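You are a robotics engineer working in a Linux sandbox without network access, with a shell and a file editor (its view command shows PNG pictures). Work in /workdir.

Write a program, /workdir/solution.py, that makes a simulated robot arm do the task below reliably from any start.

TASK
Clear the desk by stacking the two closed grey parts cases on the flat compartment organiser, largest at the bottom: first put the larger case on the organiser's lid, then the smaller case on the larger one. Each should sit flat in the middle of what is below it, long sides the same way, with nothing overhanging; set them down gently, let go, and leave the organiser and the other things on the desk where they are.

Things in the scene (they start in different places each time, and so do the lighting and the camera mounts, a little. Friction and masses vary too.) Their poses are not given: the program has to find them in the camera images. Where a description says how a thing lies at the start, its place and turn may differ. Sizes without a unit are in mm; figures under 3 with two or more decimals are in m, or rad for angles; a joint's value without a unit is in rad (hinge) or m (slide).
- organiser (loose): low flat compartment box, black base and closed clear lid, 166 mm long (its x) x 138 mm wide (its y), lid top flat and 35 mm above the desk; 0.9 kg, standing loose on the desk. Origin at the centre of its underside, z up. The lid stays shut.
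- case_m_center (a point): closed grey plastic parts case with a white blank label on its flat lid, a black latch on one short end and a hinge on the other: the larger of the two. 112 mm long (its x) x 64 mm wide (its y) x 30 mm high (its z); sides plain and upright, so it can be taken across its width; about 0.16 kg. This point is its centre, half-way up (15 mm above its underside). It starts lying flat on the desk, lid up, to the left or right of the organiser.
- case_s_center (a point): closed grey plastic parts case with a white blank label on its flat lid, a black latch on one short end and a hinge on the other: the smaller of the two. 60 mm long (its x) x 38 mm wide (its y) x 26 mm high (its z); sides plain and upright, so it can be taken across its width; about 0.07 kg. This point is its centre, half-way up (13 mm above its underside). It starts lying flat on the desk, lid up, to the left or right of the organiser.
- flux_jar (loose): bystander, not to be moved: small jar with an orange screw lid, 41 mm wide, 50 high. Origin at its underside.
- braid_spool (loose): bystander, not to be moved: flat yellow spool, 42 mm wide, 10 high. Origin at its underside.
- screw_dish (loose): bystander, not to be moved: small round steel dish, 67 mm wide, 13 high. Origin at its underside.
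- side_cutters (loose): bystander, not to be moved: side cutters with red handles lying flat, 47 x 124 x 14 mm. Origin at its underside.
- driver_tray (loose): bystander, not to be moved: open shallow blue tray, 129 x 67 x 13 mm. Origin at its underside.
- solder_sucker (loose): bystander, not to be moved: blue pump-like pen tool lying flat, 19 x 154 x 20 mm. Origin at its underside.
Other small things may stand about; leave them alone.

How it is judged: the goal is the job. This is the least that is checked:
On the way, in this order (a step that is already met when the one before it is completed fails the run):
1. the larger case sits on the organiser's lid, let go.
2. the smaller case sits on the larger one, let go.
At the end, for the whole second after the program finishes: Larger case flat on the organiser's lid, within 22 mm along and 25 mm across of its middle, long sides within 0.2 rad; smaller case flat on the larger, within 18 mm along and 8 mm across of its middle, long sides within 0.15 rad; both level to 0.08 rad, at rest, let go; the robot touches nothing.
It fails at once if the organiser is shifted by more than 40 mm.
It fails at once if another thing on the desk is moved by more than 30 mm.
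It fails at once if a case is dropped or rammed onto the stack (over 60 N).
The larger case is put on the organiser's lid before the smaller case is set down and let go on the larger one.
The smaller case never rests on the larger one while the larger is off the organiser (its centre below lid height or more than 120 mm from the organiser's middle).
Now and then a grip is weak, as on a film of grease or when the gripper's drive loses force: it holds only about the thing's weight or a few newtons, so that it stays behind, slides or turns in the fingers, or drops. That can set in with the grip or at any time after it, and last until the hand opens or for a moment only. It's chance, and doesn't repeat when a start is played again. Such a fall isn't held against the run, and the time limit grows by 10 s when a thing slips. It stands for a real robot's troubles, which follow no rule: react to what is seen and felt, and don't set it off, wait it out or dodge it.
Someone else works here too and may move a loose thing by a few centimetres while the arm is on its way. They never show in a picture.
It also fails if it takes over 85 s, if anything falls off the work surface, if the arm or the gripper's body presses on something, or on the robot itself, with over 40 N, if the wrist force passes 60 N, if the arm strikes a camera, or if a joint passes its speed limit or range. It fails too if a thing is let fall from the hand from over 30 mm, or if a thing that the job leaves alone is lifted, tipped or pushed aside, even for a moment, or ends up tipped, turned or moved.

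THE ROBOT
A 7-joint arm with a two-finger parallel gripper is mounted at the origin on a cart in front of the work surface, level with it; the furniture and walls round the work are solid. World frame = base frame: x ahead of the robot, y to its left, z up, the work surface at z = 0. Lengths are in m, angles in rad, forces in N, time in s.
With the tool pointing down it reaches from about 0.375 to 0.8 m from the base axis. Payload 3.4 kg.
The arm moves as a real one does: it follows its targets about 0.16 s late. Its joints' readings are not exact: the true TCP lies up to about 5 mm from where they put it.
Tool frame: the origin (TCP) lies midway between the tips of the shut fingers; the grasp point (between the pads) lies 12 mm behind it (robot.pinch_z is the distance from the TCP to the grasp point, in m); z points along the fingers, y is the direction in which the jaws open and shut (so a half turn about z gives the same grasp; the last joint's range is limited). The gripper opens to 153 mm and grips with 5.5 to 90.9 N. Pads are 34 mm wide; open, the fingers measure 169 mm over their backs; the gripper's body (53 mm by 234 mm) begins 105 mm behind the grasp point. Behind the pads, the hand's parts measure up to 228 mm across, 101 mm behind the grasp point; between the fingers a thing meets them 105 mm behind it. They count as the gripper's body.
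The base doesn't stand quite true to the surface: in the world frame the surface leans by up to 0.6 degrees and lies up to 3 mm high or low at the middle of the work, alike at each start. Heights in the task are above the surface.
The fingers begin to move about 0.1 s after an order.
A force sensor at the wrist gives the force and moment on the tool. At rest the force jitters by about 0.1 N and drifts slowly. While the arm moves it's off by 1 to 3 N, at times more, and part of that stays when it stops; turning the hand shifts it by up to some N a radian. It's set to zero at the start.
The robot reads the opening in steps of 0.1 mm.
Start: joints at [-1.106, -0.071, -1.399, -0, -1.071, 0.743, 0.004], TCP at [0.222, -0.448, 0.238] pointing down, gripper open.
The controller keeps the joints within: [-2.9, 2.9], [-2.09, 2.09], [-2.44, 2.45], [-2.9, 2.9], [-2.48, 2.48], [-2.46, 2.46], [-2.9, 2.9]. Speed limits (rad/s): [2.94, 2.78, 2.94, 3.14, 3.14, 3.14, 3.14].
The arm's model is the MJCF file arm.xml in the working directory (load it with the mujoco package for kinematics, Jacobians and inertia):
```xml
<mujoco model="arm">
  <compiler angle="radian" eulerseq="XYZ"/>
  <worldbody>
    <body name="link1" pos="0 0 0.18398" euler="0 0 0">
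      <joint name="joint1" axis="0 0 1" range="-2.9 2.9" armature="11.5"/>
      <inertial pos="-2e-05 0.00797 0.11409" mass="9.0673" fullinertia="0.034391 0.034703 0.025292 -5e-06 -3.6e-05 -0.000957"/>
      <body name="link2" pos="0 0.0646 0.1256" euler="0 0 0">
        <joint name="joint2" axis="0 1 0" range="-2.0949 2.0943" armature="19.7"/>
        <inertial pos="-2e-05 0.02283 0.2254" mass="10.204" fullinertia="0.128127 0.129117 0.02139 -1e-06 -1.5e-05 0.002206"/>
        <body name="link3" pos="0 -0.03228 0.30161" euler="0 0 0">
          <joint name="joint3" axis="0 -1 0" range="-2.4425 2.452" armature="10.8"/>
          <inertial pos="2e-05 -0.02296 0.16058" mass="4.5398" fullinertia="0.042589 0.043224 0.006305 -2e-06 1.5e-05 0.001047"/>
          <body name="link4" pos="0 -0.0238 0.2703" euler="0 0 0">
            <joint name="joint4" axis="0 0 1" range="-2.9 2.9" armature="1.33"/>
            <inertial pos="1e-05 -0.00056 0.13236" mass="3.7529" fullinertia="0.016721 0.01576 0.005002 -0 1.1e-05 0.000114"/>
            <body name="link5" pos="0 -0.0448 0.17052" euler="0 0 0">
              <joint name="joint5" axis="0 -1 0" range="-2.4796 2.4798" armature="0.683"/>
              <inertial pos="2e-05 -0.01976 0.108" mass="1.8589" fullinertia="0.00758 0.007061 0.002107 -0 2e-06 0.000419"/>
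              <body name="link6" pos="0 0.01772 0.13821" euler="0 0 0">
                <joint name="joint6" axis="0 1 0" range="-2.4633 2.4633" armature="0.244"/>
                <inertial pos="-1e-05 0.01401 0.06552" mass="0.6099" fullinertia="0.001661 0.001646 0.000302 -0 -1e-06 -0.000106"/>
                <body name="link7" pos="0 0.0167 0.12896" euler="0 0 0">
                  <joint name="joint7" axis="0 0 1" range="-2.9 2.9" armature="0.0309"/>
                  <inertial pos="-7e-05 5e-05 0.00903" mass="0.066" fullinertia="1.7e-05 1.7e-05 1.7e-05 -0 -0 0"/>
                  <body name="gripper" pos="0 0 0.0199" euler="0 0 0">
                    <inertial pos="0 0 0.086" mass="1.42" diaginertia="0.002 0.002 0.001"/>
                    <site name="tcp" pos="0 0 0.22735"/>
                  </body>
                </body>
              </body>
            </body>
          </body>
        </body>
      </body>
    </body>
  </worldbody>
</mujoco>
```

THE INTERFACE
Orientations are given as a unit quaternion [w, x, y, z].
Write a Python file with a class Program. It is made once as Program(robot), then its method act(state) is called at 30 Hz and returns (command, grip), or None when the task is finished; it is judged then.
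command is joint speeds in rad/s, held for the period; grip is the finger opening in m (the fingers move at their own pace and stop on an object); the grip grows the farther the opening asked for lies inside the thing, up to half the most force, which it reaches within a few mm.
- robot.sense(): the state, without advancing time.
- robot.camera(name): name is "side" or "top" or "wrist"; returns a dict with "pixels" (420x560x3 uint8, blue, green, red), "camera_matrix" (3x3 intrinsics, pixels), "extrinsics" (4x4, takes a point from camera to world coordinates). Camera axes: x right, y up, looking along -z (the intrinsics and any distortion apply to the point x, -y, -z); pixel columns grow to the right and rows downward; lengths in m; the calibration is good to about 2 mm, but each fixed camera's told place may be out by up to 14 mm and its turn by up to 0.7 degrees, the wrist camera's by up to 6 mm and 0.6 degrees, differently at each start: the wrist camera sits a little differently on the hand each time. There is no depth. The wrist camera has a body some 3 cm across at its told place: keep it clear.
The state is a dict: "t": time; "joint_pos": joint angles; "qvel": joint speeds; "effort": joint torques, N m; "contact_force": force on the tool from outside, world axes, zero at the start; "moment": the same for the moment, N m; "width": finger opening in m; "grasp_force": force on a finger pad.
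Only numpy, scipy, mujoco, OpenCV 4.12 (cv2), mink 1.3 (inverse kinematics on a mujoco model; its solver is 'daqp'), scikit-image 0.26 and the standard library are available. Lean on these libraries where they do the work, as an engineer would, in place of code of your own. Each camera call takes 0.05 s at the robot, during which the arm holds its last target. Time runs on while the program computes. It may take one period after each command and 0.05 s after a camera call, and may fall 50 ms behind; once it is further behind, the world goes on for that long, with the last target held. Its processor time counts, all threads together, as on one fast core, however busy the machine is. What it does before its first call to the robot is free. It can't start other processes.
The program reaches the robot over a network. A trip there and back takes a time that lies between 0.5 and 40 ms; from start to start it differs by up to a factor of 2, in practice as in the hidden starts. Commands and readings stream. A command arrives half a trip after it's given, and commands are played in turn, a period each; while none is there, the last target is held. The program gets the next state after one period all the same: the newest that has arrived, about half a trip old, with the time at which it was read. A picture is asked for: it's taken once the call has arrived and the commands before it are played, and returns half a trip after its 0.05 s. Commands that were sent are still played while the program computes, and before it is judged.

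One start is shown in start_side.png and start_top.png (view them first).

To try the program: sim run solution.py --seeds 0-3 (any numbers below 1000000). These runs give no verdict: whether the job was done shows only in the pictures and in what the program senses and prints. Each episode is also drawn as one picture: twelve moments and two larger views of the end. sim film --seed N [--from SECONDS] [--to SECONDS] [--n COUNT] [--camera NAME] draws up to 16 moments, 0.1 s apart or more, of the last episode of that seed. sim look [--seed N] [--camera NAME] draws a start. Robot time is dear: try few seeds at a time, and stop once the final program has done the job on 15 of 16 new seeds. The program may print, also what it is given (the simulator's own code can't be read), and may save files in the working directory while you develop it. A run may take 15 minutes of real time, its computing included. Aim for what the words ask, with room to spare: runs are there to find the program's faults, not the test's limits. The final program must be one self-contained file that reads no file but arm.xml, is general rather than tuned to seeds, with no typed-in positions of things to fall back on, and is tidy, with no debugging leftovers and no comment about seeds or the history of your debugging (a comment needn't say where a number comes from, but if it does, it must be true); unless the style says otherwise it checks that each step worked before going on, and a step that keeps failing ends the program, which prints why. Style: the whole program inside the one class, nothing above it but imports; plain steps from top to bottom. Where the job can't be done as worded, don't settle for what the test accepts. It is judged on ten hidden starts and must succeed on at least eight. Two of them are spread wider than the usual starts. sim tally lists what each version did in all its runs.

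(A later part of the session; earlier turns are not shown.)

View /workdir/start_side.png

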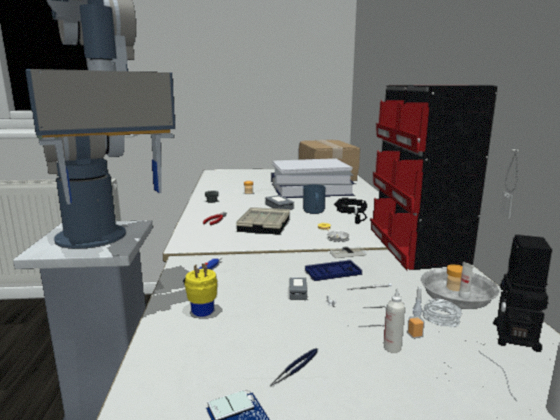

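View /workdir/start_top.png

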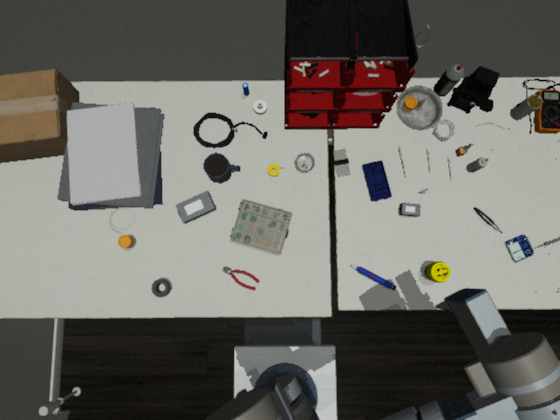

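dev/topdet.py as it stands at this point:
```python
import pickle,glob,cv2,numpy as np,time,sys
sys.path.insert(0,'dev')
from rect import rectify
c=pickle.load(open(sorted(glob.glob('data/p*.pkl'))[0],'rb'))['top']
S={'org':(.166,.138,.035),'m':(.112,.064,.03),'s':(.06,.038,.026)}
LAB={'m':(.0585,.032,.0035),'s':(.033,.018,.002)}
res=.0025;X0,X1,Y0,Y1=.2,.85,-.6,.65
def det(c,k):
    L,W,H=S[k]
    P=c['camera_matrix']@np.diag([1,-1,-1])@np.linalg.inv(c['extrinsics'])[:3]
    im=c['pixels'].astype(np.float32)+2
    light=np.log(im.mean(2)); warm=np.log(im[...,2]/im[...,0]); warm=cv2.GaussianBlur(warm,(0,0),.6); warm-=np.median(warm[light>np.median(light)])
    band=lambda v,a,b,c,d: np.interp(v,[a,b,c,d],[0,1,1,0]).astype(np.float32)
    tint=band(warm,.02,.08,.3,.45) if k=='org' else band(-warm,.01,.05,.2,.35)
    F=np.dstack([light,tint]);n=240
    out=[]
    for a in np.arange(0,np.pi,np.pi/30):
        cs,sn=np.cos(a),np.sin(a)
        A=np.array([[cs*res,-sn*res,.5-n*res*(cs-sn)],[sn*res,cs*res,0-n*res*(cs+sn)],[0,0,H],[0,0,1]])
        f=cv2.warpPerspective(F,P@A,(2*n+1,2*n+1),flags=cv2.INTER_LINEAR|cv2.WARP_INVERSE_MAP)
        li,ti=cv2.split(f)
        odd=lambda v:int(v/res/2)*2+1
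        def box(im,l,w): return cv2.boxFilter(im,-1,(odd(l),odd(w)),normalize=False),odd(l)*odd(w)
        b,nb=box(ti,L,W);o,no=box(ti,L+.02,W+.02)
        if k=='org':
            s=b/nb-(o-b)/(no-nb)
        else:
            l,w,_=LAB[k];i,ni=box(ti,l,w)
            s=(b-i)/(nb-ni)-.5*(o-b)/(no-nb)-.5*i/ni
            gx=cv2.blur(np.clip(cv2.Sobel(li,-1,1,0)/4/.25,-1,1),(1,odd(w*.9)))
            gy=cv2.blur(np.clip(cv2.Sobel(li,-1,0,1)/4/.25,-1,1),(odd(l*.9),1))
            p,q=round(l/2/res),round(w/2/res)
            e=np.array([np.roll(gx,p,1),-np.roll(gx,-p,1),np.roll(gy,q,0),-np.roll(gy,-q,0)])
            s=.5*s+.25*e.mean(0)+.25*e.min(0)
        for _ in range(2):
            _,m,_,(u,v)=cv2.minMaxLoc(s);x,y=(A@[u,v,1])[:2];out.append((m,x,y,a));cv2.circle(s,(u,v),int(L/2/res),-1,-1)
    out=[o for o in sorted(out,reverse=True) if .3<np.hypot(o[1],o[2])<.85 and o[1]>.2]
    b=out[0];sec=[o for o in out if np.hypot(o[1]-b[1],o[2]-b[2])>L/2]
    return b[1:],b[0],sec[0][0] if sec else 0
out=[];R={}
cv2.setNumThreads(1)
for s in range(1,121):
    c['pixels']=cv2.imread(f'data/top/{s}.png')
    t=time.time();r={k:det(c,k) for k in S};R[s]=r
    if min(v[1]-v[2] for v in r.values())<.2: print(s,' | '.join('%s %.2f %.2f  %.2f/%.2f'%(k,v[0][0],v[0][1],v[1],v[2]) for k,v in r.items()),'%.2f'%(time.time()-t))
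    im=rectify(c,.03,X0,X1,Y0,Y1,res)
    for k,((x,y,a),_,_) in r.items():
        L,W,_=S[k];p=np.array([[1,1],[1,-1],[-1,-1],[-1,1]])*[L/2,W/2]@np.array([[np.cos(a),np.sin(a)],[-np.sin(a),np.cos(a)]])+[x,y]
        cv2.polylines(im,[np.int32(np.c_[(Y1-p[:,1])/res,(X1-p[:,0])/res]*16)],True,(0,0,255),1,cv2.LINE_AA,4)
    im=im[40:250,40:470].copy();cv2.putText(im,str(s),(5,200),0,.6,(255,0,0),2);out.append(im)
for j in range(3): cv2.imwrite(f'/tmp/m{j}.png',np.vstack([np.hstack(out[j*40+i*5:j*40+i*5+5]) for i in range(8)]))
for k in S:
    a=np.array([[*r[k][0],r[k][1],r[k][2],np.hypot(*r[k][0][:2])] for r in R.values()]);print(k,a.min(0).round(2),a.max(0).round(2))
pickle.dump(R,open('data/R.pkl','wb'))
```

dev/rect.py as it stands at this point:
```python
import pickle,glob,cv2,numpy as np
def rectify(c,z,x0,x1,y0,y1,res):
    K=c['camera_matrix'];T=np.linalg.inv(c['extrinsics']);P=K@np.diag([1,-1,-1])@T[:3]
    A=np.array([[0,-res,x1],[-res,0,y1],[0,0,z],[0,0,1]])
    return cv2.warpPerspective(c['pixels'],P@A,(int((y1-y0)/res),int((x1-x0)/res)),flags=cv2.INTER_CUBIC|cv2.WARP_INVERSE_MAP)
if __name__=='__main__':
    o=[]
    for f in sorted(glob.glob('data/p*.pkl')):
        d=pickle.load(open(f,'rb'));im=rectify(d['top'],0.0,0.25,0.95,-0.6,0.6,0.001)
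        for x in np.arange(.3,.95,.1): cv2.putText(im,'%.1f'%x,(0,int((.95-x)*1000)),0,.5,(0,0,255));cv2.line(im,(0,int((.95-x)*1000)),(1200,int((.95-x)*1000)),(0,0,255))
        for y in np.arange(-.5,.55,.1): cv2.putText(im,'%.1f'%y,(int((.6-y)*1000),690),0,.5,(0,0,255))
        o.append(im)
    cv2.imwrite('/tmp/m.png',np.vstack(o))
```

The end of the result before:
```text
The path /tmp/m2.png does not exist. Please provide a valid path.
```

```bash
cd /workdir; python - <<'E'
s=open('dev/topdet.py').read()
s=s.replace("    F=np.dstack","    tint*=light>np.percentile(light,80)-1.8\n    F=np.dstack")
s=s.replace("        for _ in range(2):","        uu=np.arange(2*n+1,dtype=np.float32);x=A[0,0]*uu+A[0,1]*uu[:,None]+A[0,2];y=A[1,0]*uu+A[1,1]*uu[:,None]+A[1,2];r=x*x+y*y;s[(r<.3**2)|(r>.82**2)|(x<.2)]=-1\n        for _ in range(2):")
open('dev/topdet.py','w').write(s)
E
python dev/topdet.py
```

View /tmp/m0.png

View /tmp/m1.png

View /tmp/m2.png

```text
5 org 0.40 0.12  0.47/0.34 | m 0.49 0.32  0.42/0.27 | s 0.31 0.38  0.41/0.39 0.72
7 org 0.57 0.02  0.32/0.17 | m 0.43 -0.29  0.70/0.33 | s 0.36 0.36  0.71/0.46 0.72
8 org 0.29 -0.38  0.38/0.33 | m 0.50 0.28  0.56/0.24 | s 0.37 -0.27  0.49/0.40 0.72
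9 org 0.54 0.06  0.31/0.12 | m 0.45 0.36  0.69/0.27 | s 0.46 -0.43  0.62/0.40 0.74
15 org 0.57 -0.00  0.55/0.29 | m 0.45 0.19  0.64/0.29 | s 0.57 -0.31  0.57/0.38 0.72
16 org 0.41 -0.01  0.26/0.13 | m 0.46 -0.32  0.67/0.30 | s 0.51 0.35  0.63/0.52 0.68
17 org 0.49 0.03  0.35/0.28 | m 0.37 0.28  0.78/0.24 | s 0.53 -0.31  0.76/0.38 0.75
22 org 0.54 0.07  0.40/0.25 | m 0.41 0.40  0.67/0.26 | s 0.42 -0.28  0.64/0.38 0.66
31 org 0.46 -0.09  0.12/0.12 | m 0.59 -0.28  0.66/0.29 | s 0.56 0.34  0.65/0.55 0.70
34 org 0.20 0.59  0.33/0.29 | m 0.50 0.28  0.70/0.25 | s 0.57 -0.26  0.61/0.35 0.74
36 org 0.20 -0.59  0.18/0.16 | m 0.44 -0.44  0.63/0.25 | s 0.54 0.27  0.66/0.41 0.70
38 org 0.38 0.04  0.31/0.14 | m 0.58 0.19  0.67/0.30 | s 0.35 -0.39  0.67/0.43 0.77
39 org 0.45 0.07  0.25/0.14 | m 0.42 0.44  0.73/0.27 | s 0.60 -0.30  0.67/0.44 0.78
42 org 0.53 0.08  0.35/0.25 | m 0.47 -0.33  0.79/0.27 | s 0.44 0.29  0.72/0.37 0.81
43 org 0.20 -0.60  0.13/0.11 | m 0.56 -0.36  0.66/0.31 | s 0.45 0.29  0.66/0.51 0.76
46 org 0.20 -0.53  0.31/0.21 | m 0.48 -0.30  0.68/0.35 | s 0.52 0.39  0.70/0.51 0.72
51 org 0.63 0.02  0.33/0.21 | m 0.43 0.23  0.57/0.32 | s 0.35 -0.33  0.61/0.47 0.78
54 org 0.20 0.23  0.29/0.26 | m 0.49 0.25  0.67/0.25 | s 0.50 -0.26  0.66/0.43 0.77
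55 org 0.46 0.17  0.27/0.12 | m 0.39 0.40  0.73/0.26 | s 0.35 -0.27  0.69/0.37 0.80
66 org 0.49 0.00  0.30/0.26 | m 0.52 0.26  0.62/0.34 | s 0.36 -0.35  0.65/0.48 0.80
75 org 0.50 0.05  0.26/0.13 | m 0.42 -0.35  0.86/0.25 | s 0.59 0.31  0.83/0.57 0.76
83 org 0.46 -0.04  0.33/0.27 | m 0.42 -0.37  0.72/0.27 | s 0.47 0.31  0.65/0.36 0.70
99 org 0.50 0.10  0.11/0.08 | m 0.47 0.24  0.62/0.29 | s 0.36 -0.32  0.59/0.52 0.75
100 org 0.20 0.67  0.28/0.27 | m 0.54 0.35  0.78/0.26 | s 0.53 -0.34  0.75/0.38 0.72
105 org 0.49 0.03  0.31/0.16 | m 0.46 -0.42  0.76/0.27 | s 0.51 0.31  0.68/0.55 0.75
109 org 0.39 0.09  0.48/0.15 | m 0.58 0.22  0.74/0.23 | s 0.37 -0.37  0.72/0.57 0.63
114 org 0.50 0.07  0.61/0.58 | m 0.50 0.32  0.82/0.28 | s 0.43 -0.35  0.82/0.41 0.73
115 org 0.56 0.05  0.46/0.23 | m 0.37 -0.29  0.80/0.27 | s 0.50 0.41  0.62/0.43 0.72
116 org 0.51 0.05  0.21/0.20 | m 0.53 -0.30  0.70/0.25 | s 0.54 0.38  0.71/0.39 0.74
120 org 0.52 0.07  0.37/0.17 | m 0.61 0.26  0.78/0.29 | s 0.53 -0.32  0.65/0.55 0.66
org [ 0.2  -0.6   0.    0.11  0.08  0.3 ] [0.63 0.67 3.04 0.85 0.58 0.7 ]
m [ 0.3  -0.45  0.    0.42  0.23  0.42] [0.61 0.47 3.04 0.93 0.38 0.68]
s [ 0.31 -0.46  0.    0.41  0.34  0.44] [0.61 0.44 3.04 0.89 0.64 0.69]
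```

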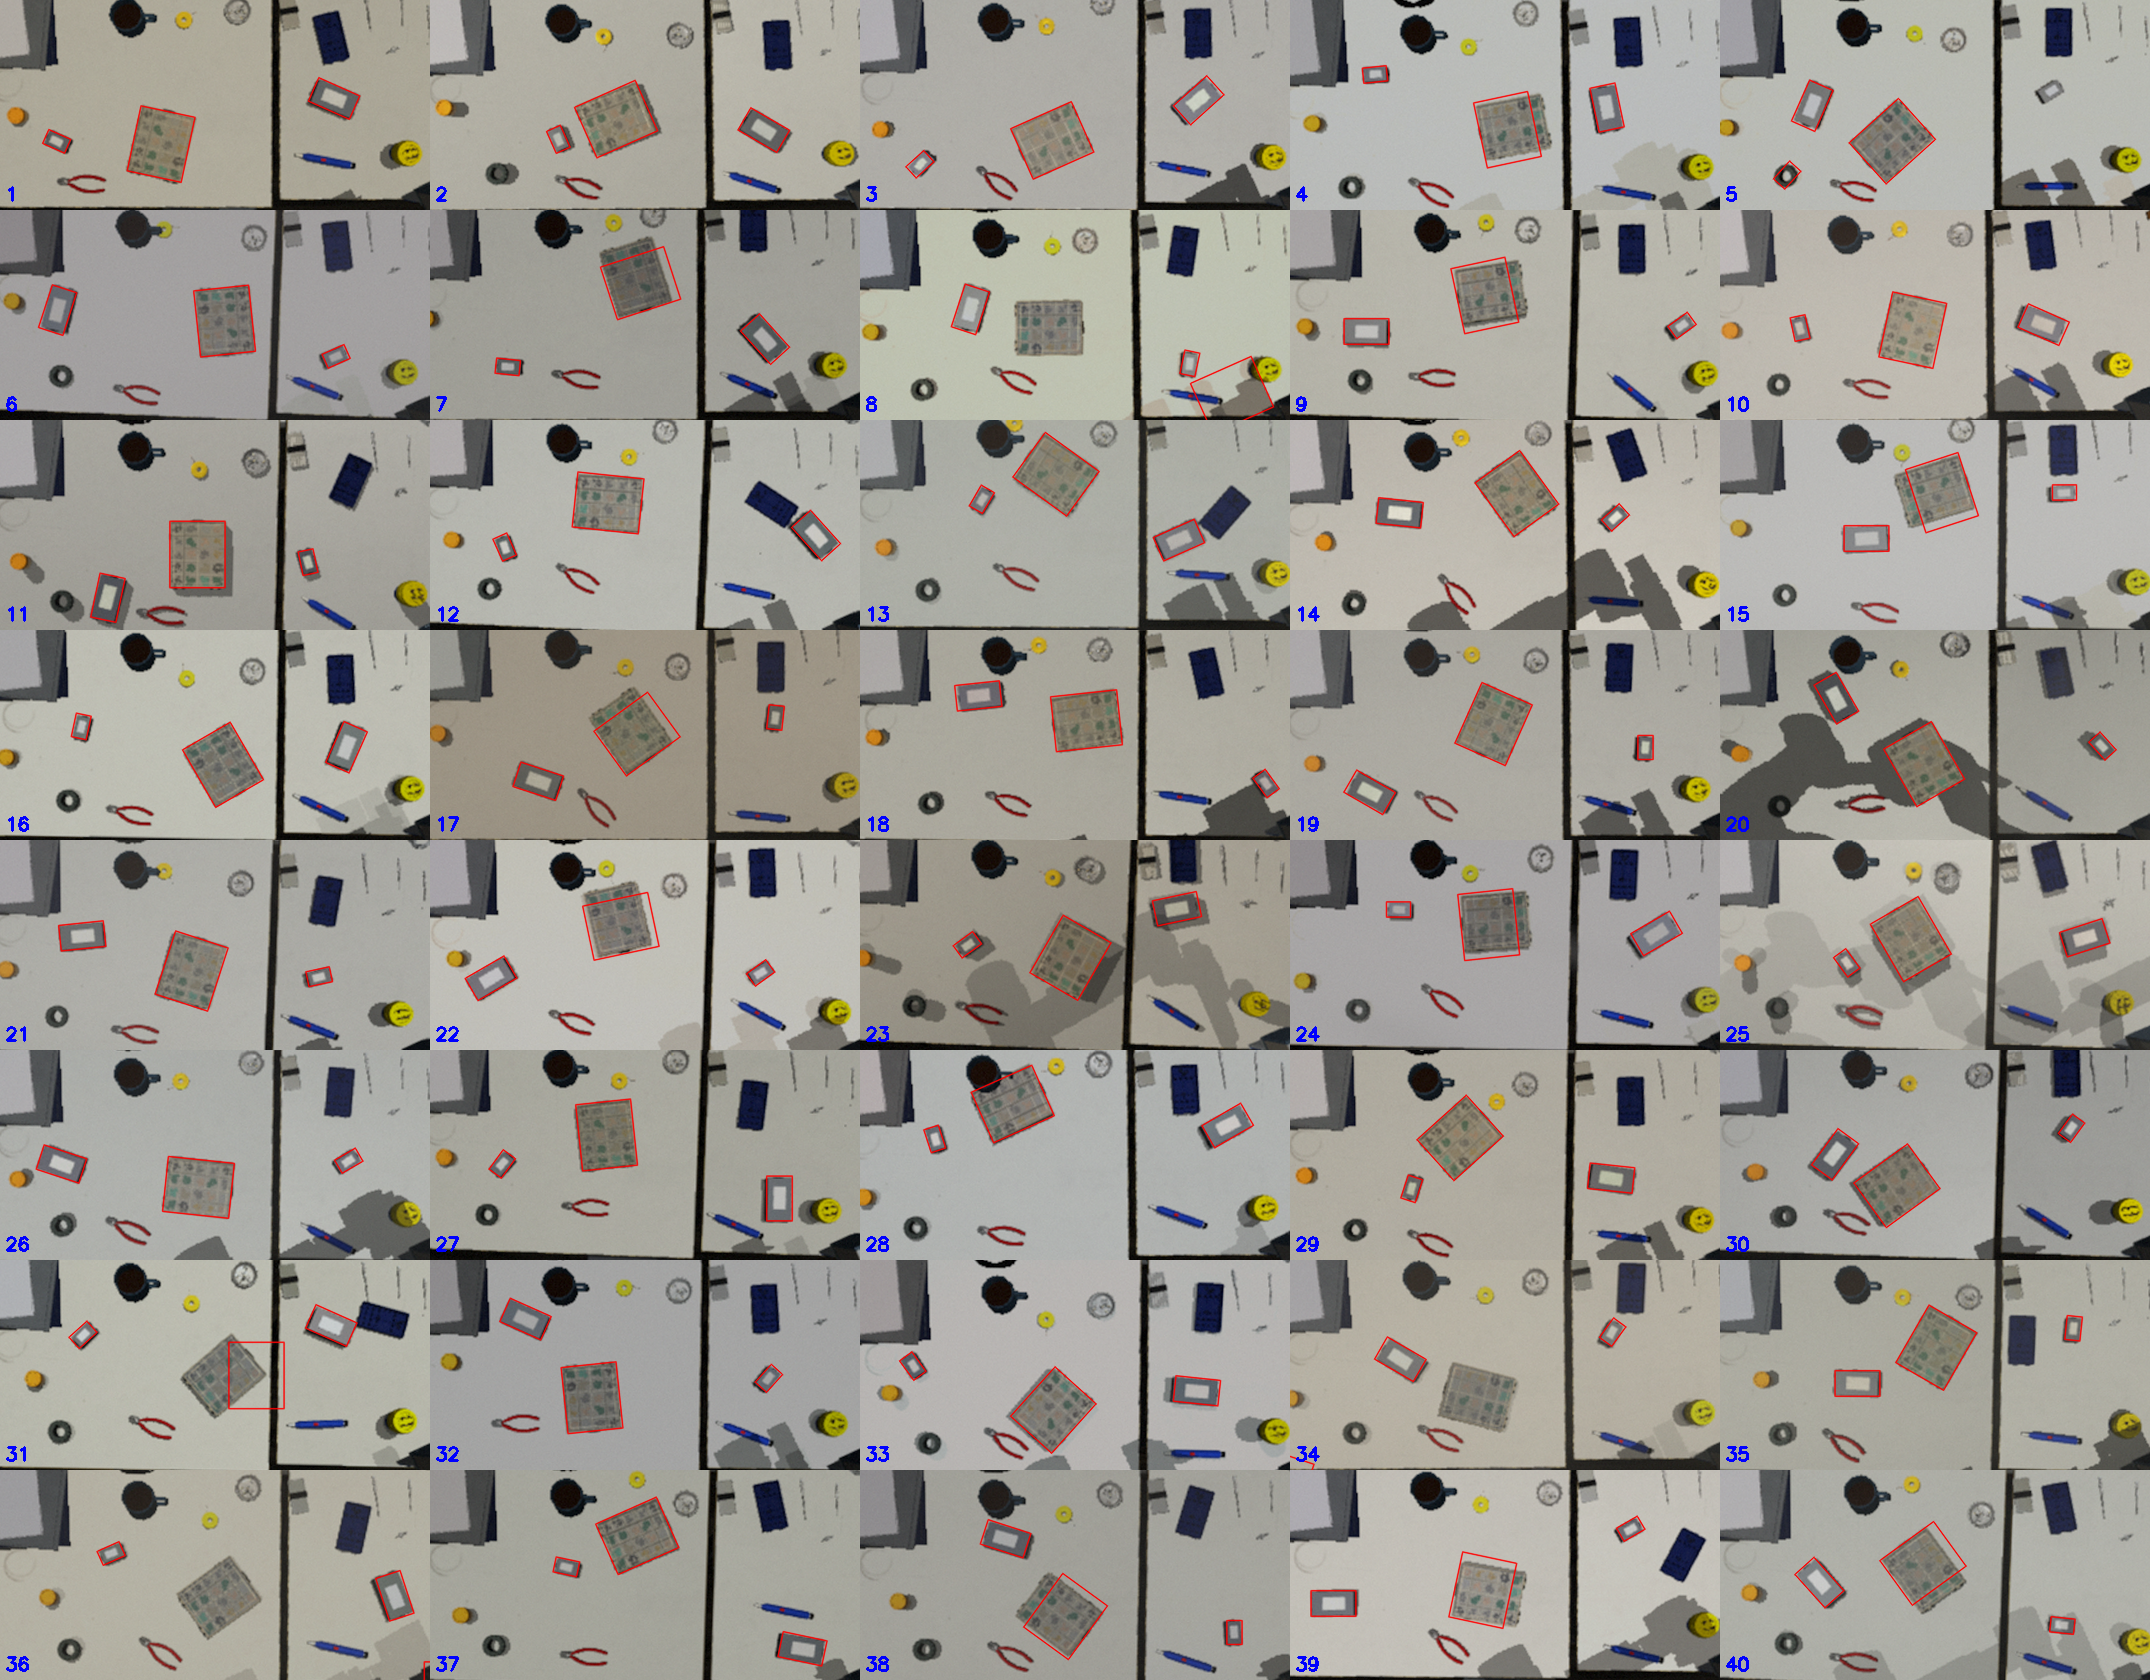

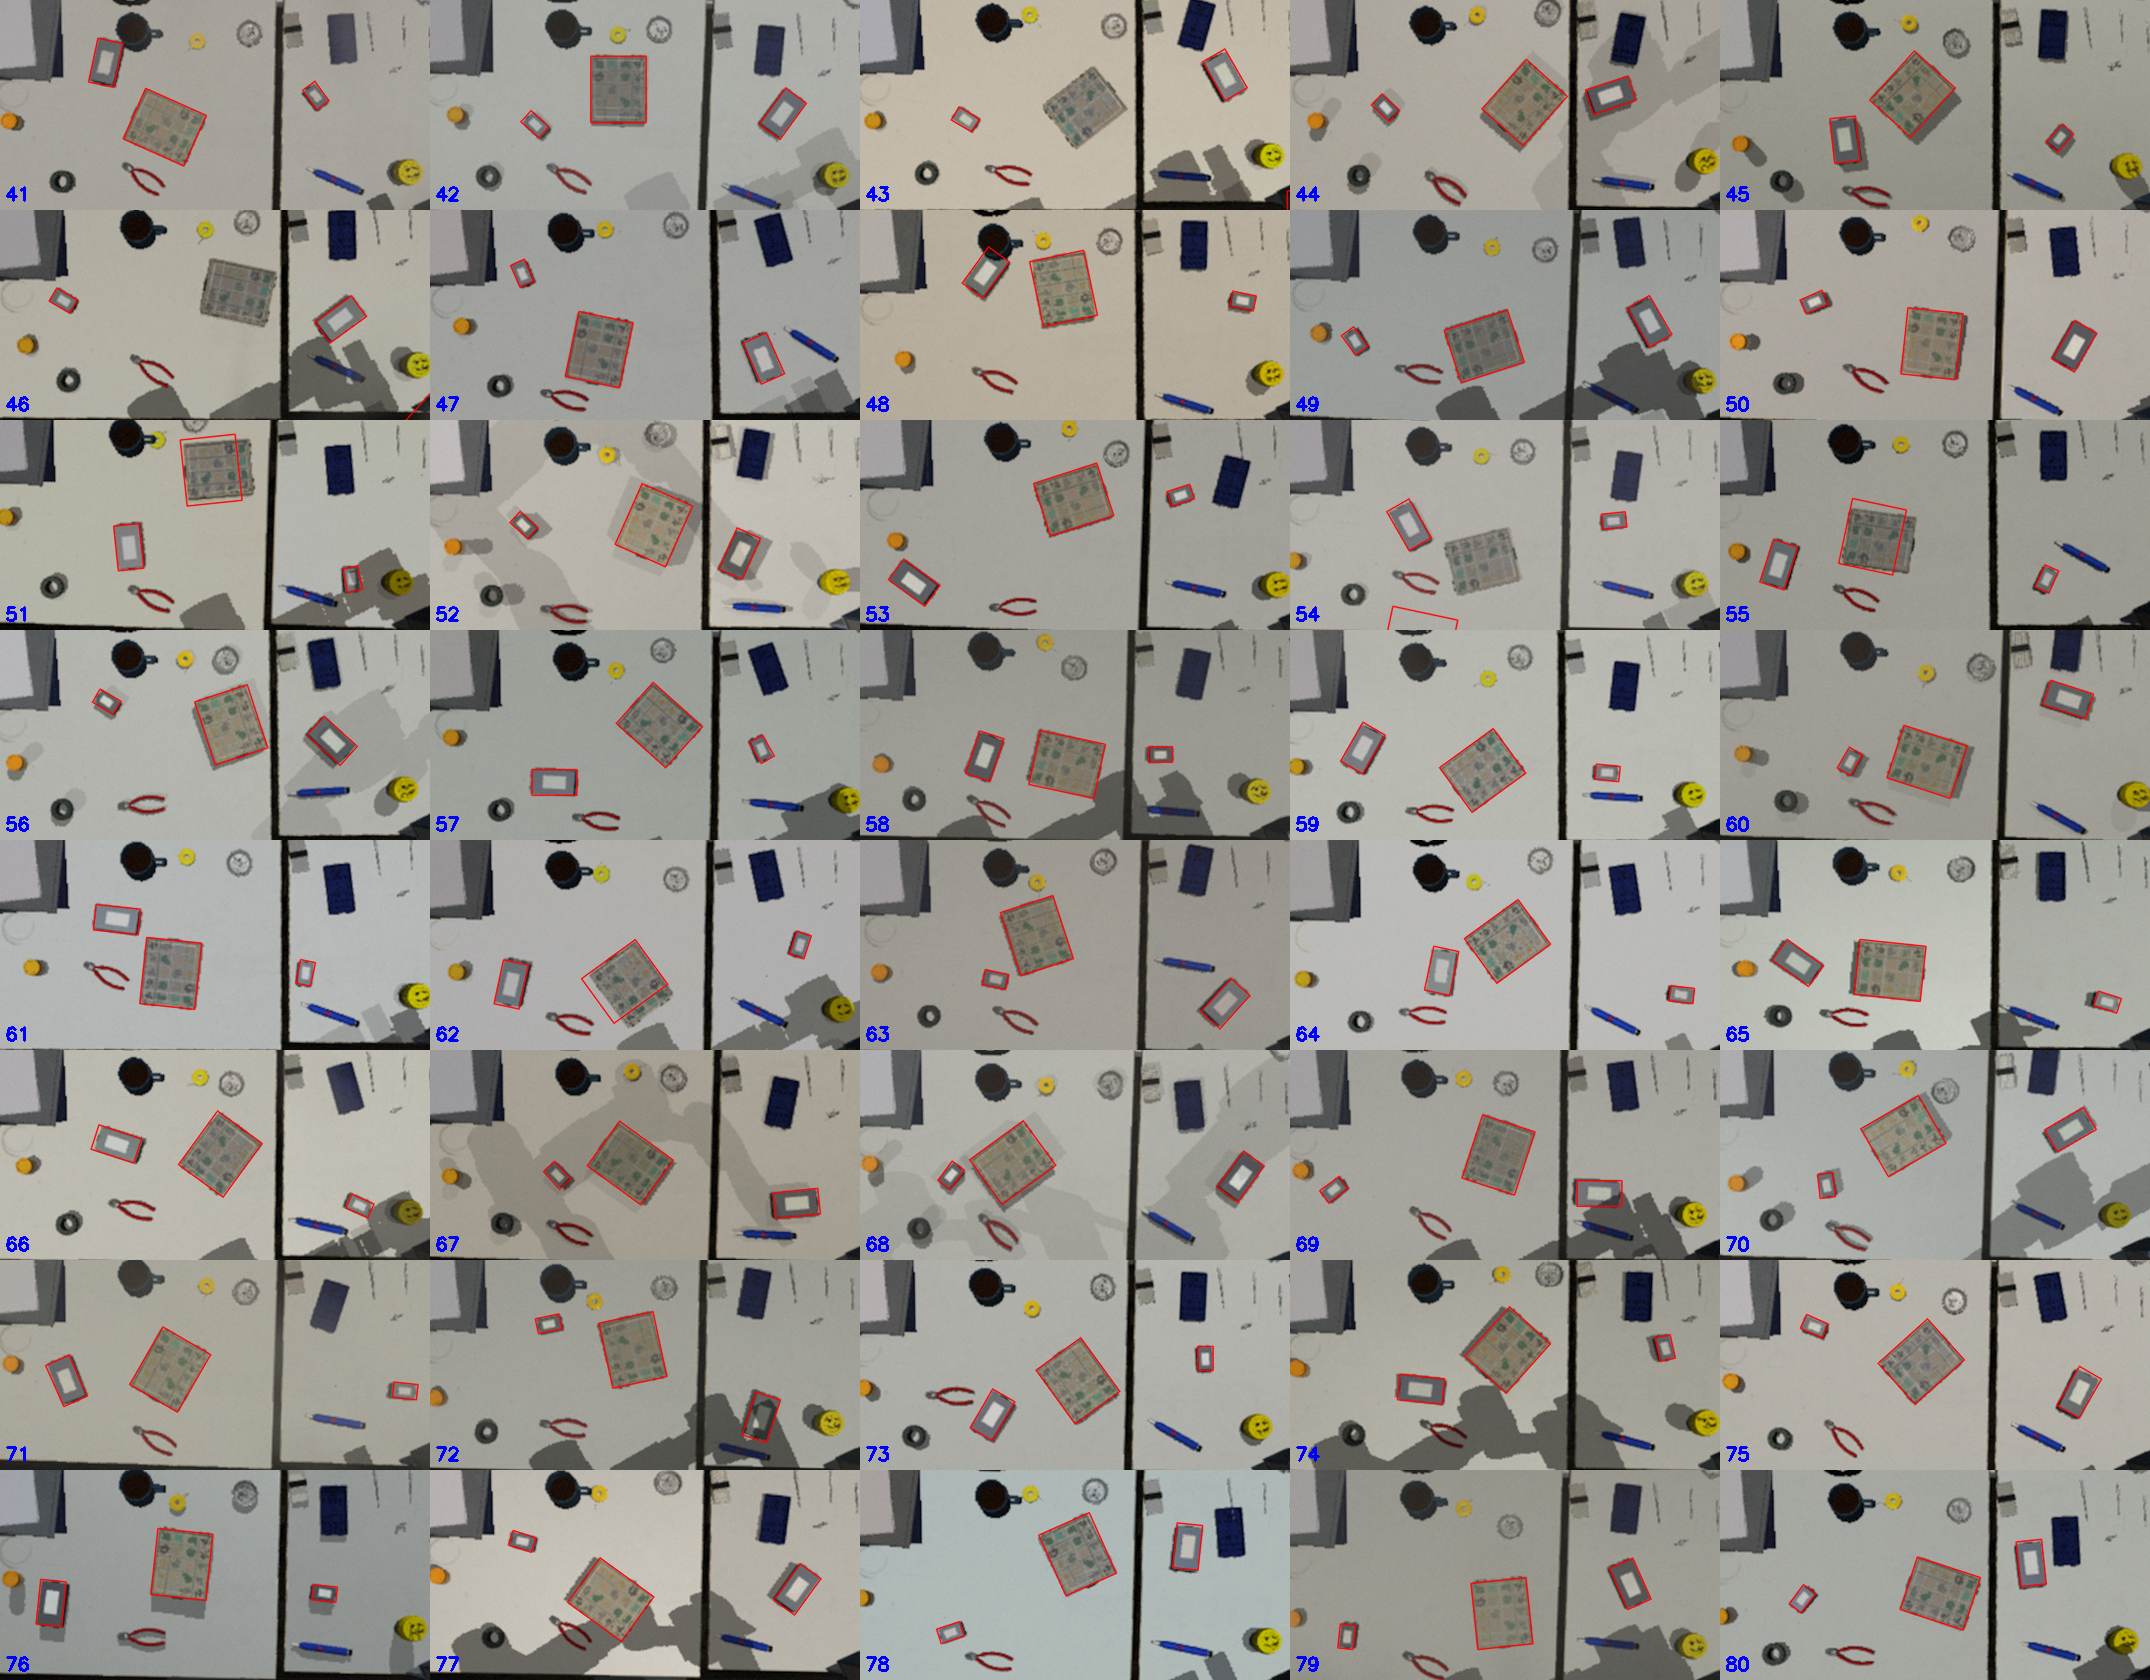

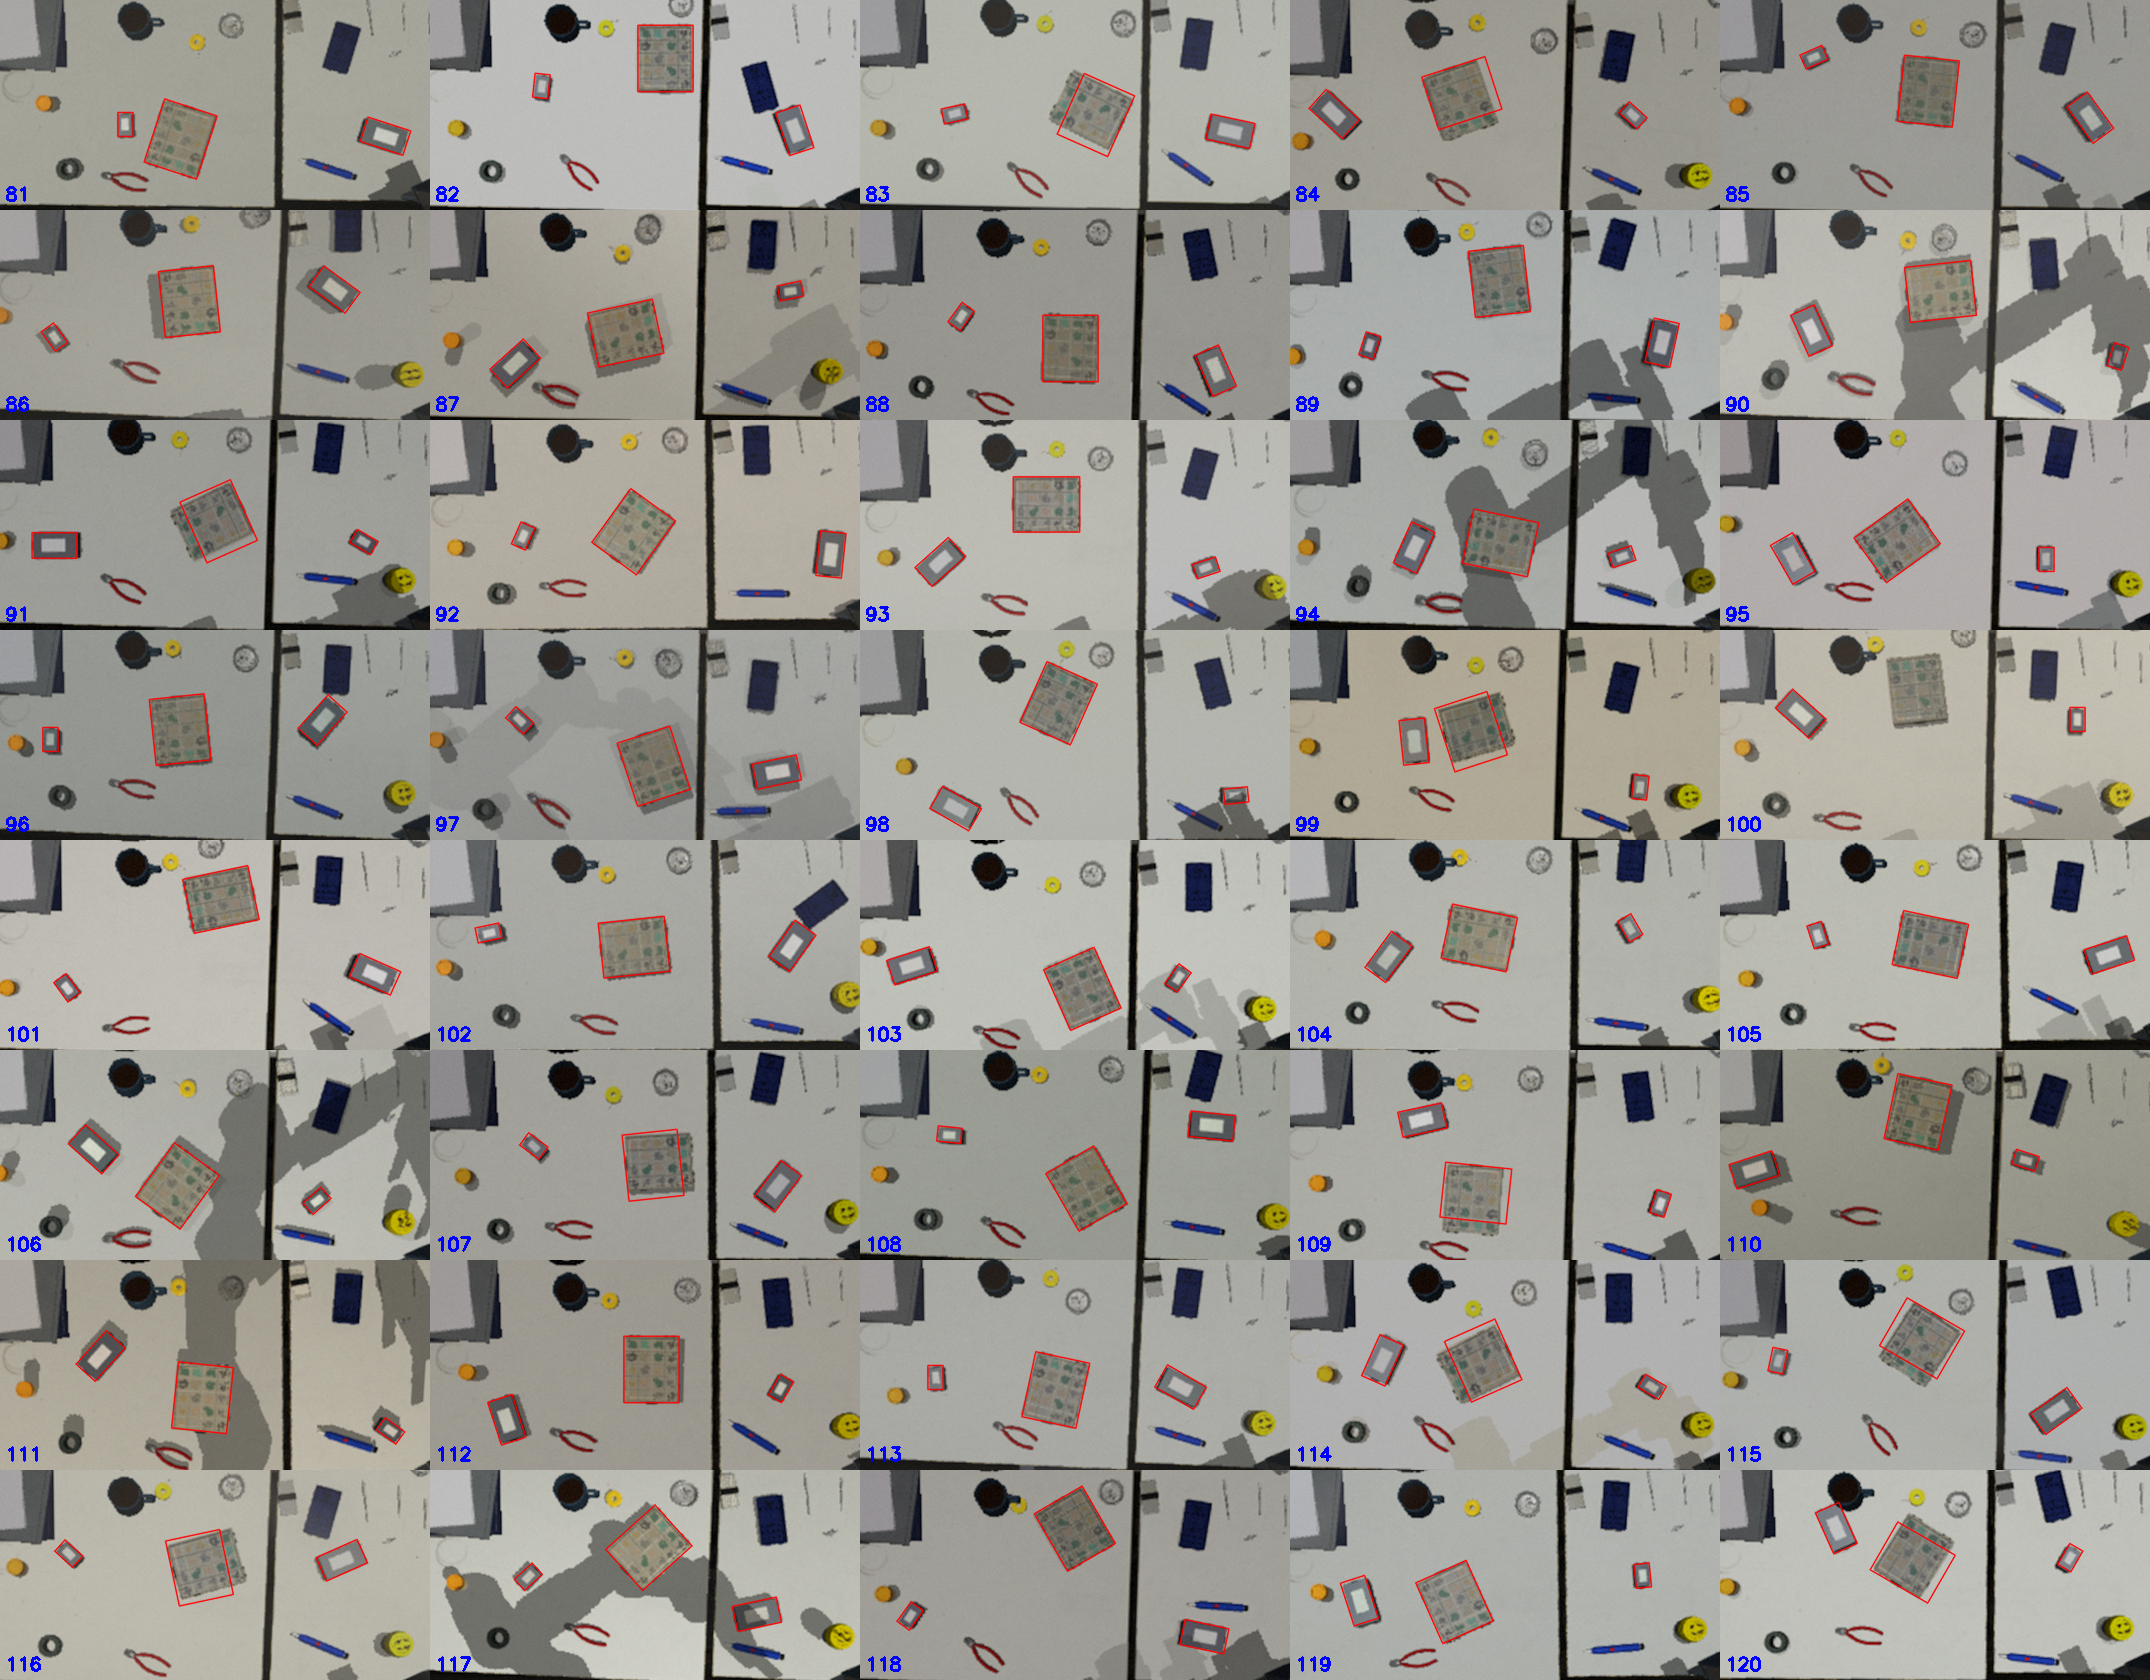

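```bash
cd /workdir; cat > dev/orgdet.py <<'E'
import pickle,glob,cv2,numpy as np,time,sys
sys.path.insert(0,'dev')
from rect import rectify
c=pickle.load(open(sorted(glob.glob('data/p*.pkl'))[0],'rb'))['top']
L,W,H=.166,.138,.035
res=.0025;X0,X1,Y0,Y1=.2,.85,-.6,.65
def det(c):
    im=rectify(c,H,-.1,1.1,-.6,.6,res).astype(np.float32)+4
    lg=np.log(im);light=lg.mean(2)
    sm=cv2.GaussianBlur(light,(0,0),.6)
    tex=np.clip((np.abs(sm-cv2.medianBlur(sm,5))-.003)/.01,0,1)
    tex=cv2.morphologyEx(tex,cv2.MORPH_CLOSE,np.ones((3,3)))
    tex*=light>np.percentile(light,80)-1.3
    warm=cv2.GaussianBlur(lg[...,2]-lg[...,0],(0,0),.7)
    F=np.dstack([light,tex,warm]);n=240;out=[]
    for a in np.arange(0,np.pi,np.pi/36):
        M=cv2.getRotationMatrix2D((n,n),np.degrees(a),1)
        li,te,wa=cv2.split(cv2.warpAffine(F,M,(2*n,2*n)))
        odd=lambda v:int(v/res/2)*2+1
        def box(im,l,w): return cv2.boxFilter(im,-1,(odd(l),odd(w)),normalize=False),odd(l)*odd(w)
        b,nb=box(te,L,W);o,no=box(te,L+.03,W+.03);m,nm=box(te,L+.008,W+.008)
        g=lambda dx,dy,s: np.clip(np.abs(cv2.Sobel(li,-1,dx,dy))/4/.2,0,1)
        gx=cv2.blur(g(1,0,1)-g(0,1,1),(1,odd(W*.9)));gy=cv2.blur(g(0,1,1)-g(1,0,1),(odd(L*.9),1))
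        p,q=round(L/2/res),round(W/2/res)
        e=np.array([np.roll(gx,p,1),np.roll(gx,-p,1),np.roll(gy,q,0),np.roll(gy,-q,0)])
        s=b/nb-.5*(o-m)/(no-nm)+.5*e.mean(0)
        Mi=cv2.invertAffineTransform(M)
        A=np.array([[0,-res,1.1],[-res,0,.6]])@np.vstack([Mi,[0,0,1]])
        uu=np.arange(2*n,dtype=np.float32);x=A[0,0]*uu+A[0,1]*uu[:,None]+A[0,2];y=A[1,0]*uu+A[1,1]*uu[:,None]+A[1,2];r=x*x+y*y;s[(r<.3**2)|(r>.82**2)|(x<.2)]=-1
        for _ in range(2):
            _,m,_,(u,v)=cv2.minMaxLoc(s);x,y=(A@[u,v,1])[:2];out.append((m,x,y,np.arctan2(A[1,0],A[0,0])));cv2.circle(s,(u,v),int(L/2/res),-1,-1)
    out=sorted(out,reverse=True)
    b=out[0];sec=[o for o in out if np.hypot(o[1]-b[1],o[2]-b[2])>L/2]
    cross=[o for o in out if abs(np.sin(o[3]-b[3]))>.5]
    return b[1:],b[0],sec[0][0],cross[0][0],tex
out=[];R=[]
for s in range(1,121):
    c['pixels']=cv2.imread(f'data/top/{s}.png')
    (x,y,a),b,sec,cr,tex=det(c);R.append((b,sec,b-sec,b-cr))
    if b-sec<.25 or b-cr<.05: print(s,np.round(R[-1],2))
    im=rectify(c,H,x-.15,x+.15,y-.15,y+.15,.002)
    p=np.array([[1,1],[1,-1],[-1,-1],[-1,1]])*[L/2,W/2]@np.array([[np.cos(a),np.sin(a)],[-np.sin(a),np.cos(a)]])
    cv2.polylines(im,[np.int32(np.c_[(.15-p[:,1])/.002,(.15-p[:,0])/.002]*16)],True,(0,0,255),1,cv2.LINE_AA,4)
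    im=cv2.resize(im,(150,150));cv2.putText(im,str(s),(5,140),0,.5,(255,0,0),1);out.append(im)
    if s in(20,): cv2.imwrite('/tmp/n.png',tex*255)
cv2.imwrite(f'/tmp/m.png',np.vstack([np.hstack(out[i*12:i*12+12]) for i in range(10)]))
print(np.min(R,0),np.median(R,0),np.max(R,0))
E
python dev/orgdet.py
```

View /tmp/m.png

```text
20 [0.93 0.69 0.24 0.2 ]
68 [0.88 0.61 0.28 0.02]
87 [0.94 0.59 0.36 0.01]
[0.86394179 0.47817814 0.24157196 0.00902098] [1.11946046 0.56867471 0.53877804 0.26697269] [1.26155877 0.77154559 0.71194953 0.38446355]
[ WARN:0@5.647] global loadsave.cpp:1063 imwrite_ Unsupported depth image for selected encoder is fallbacked to CV_8U.
```

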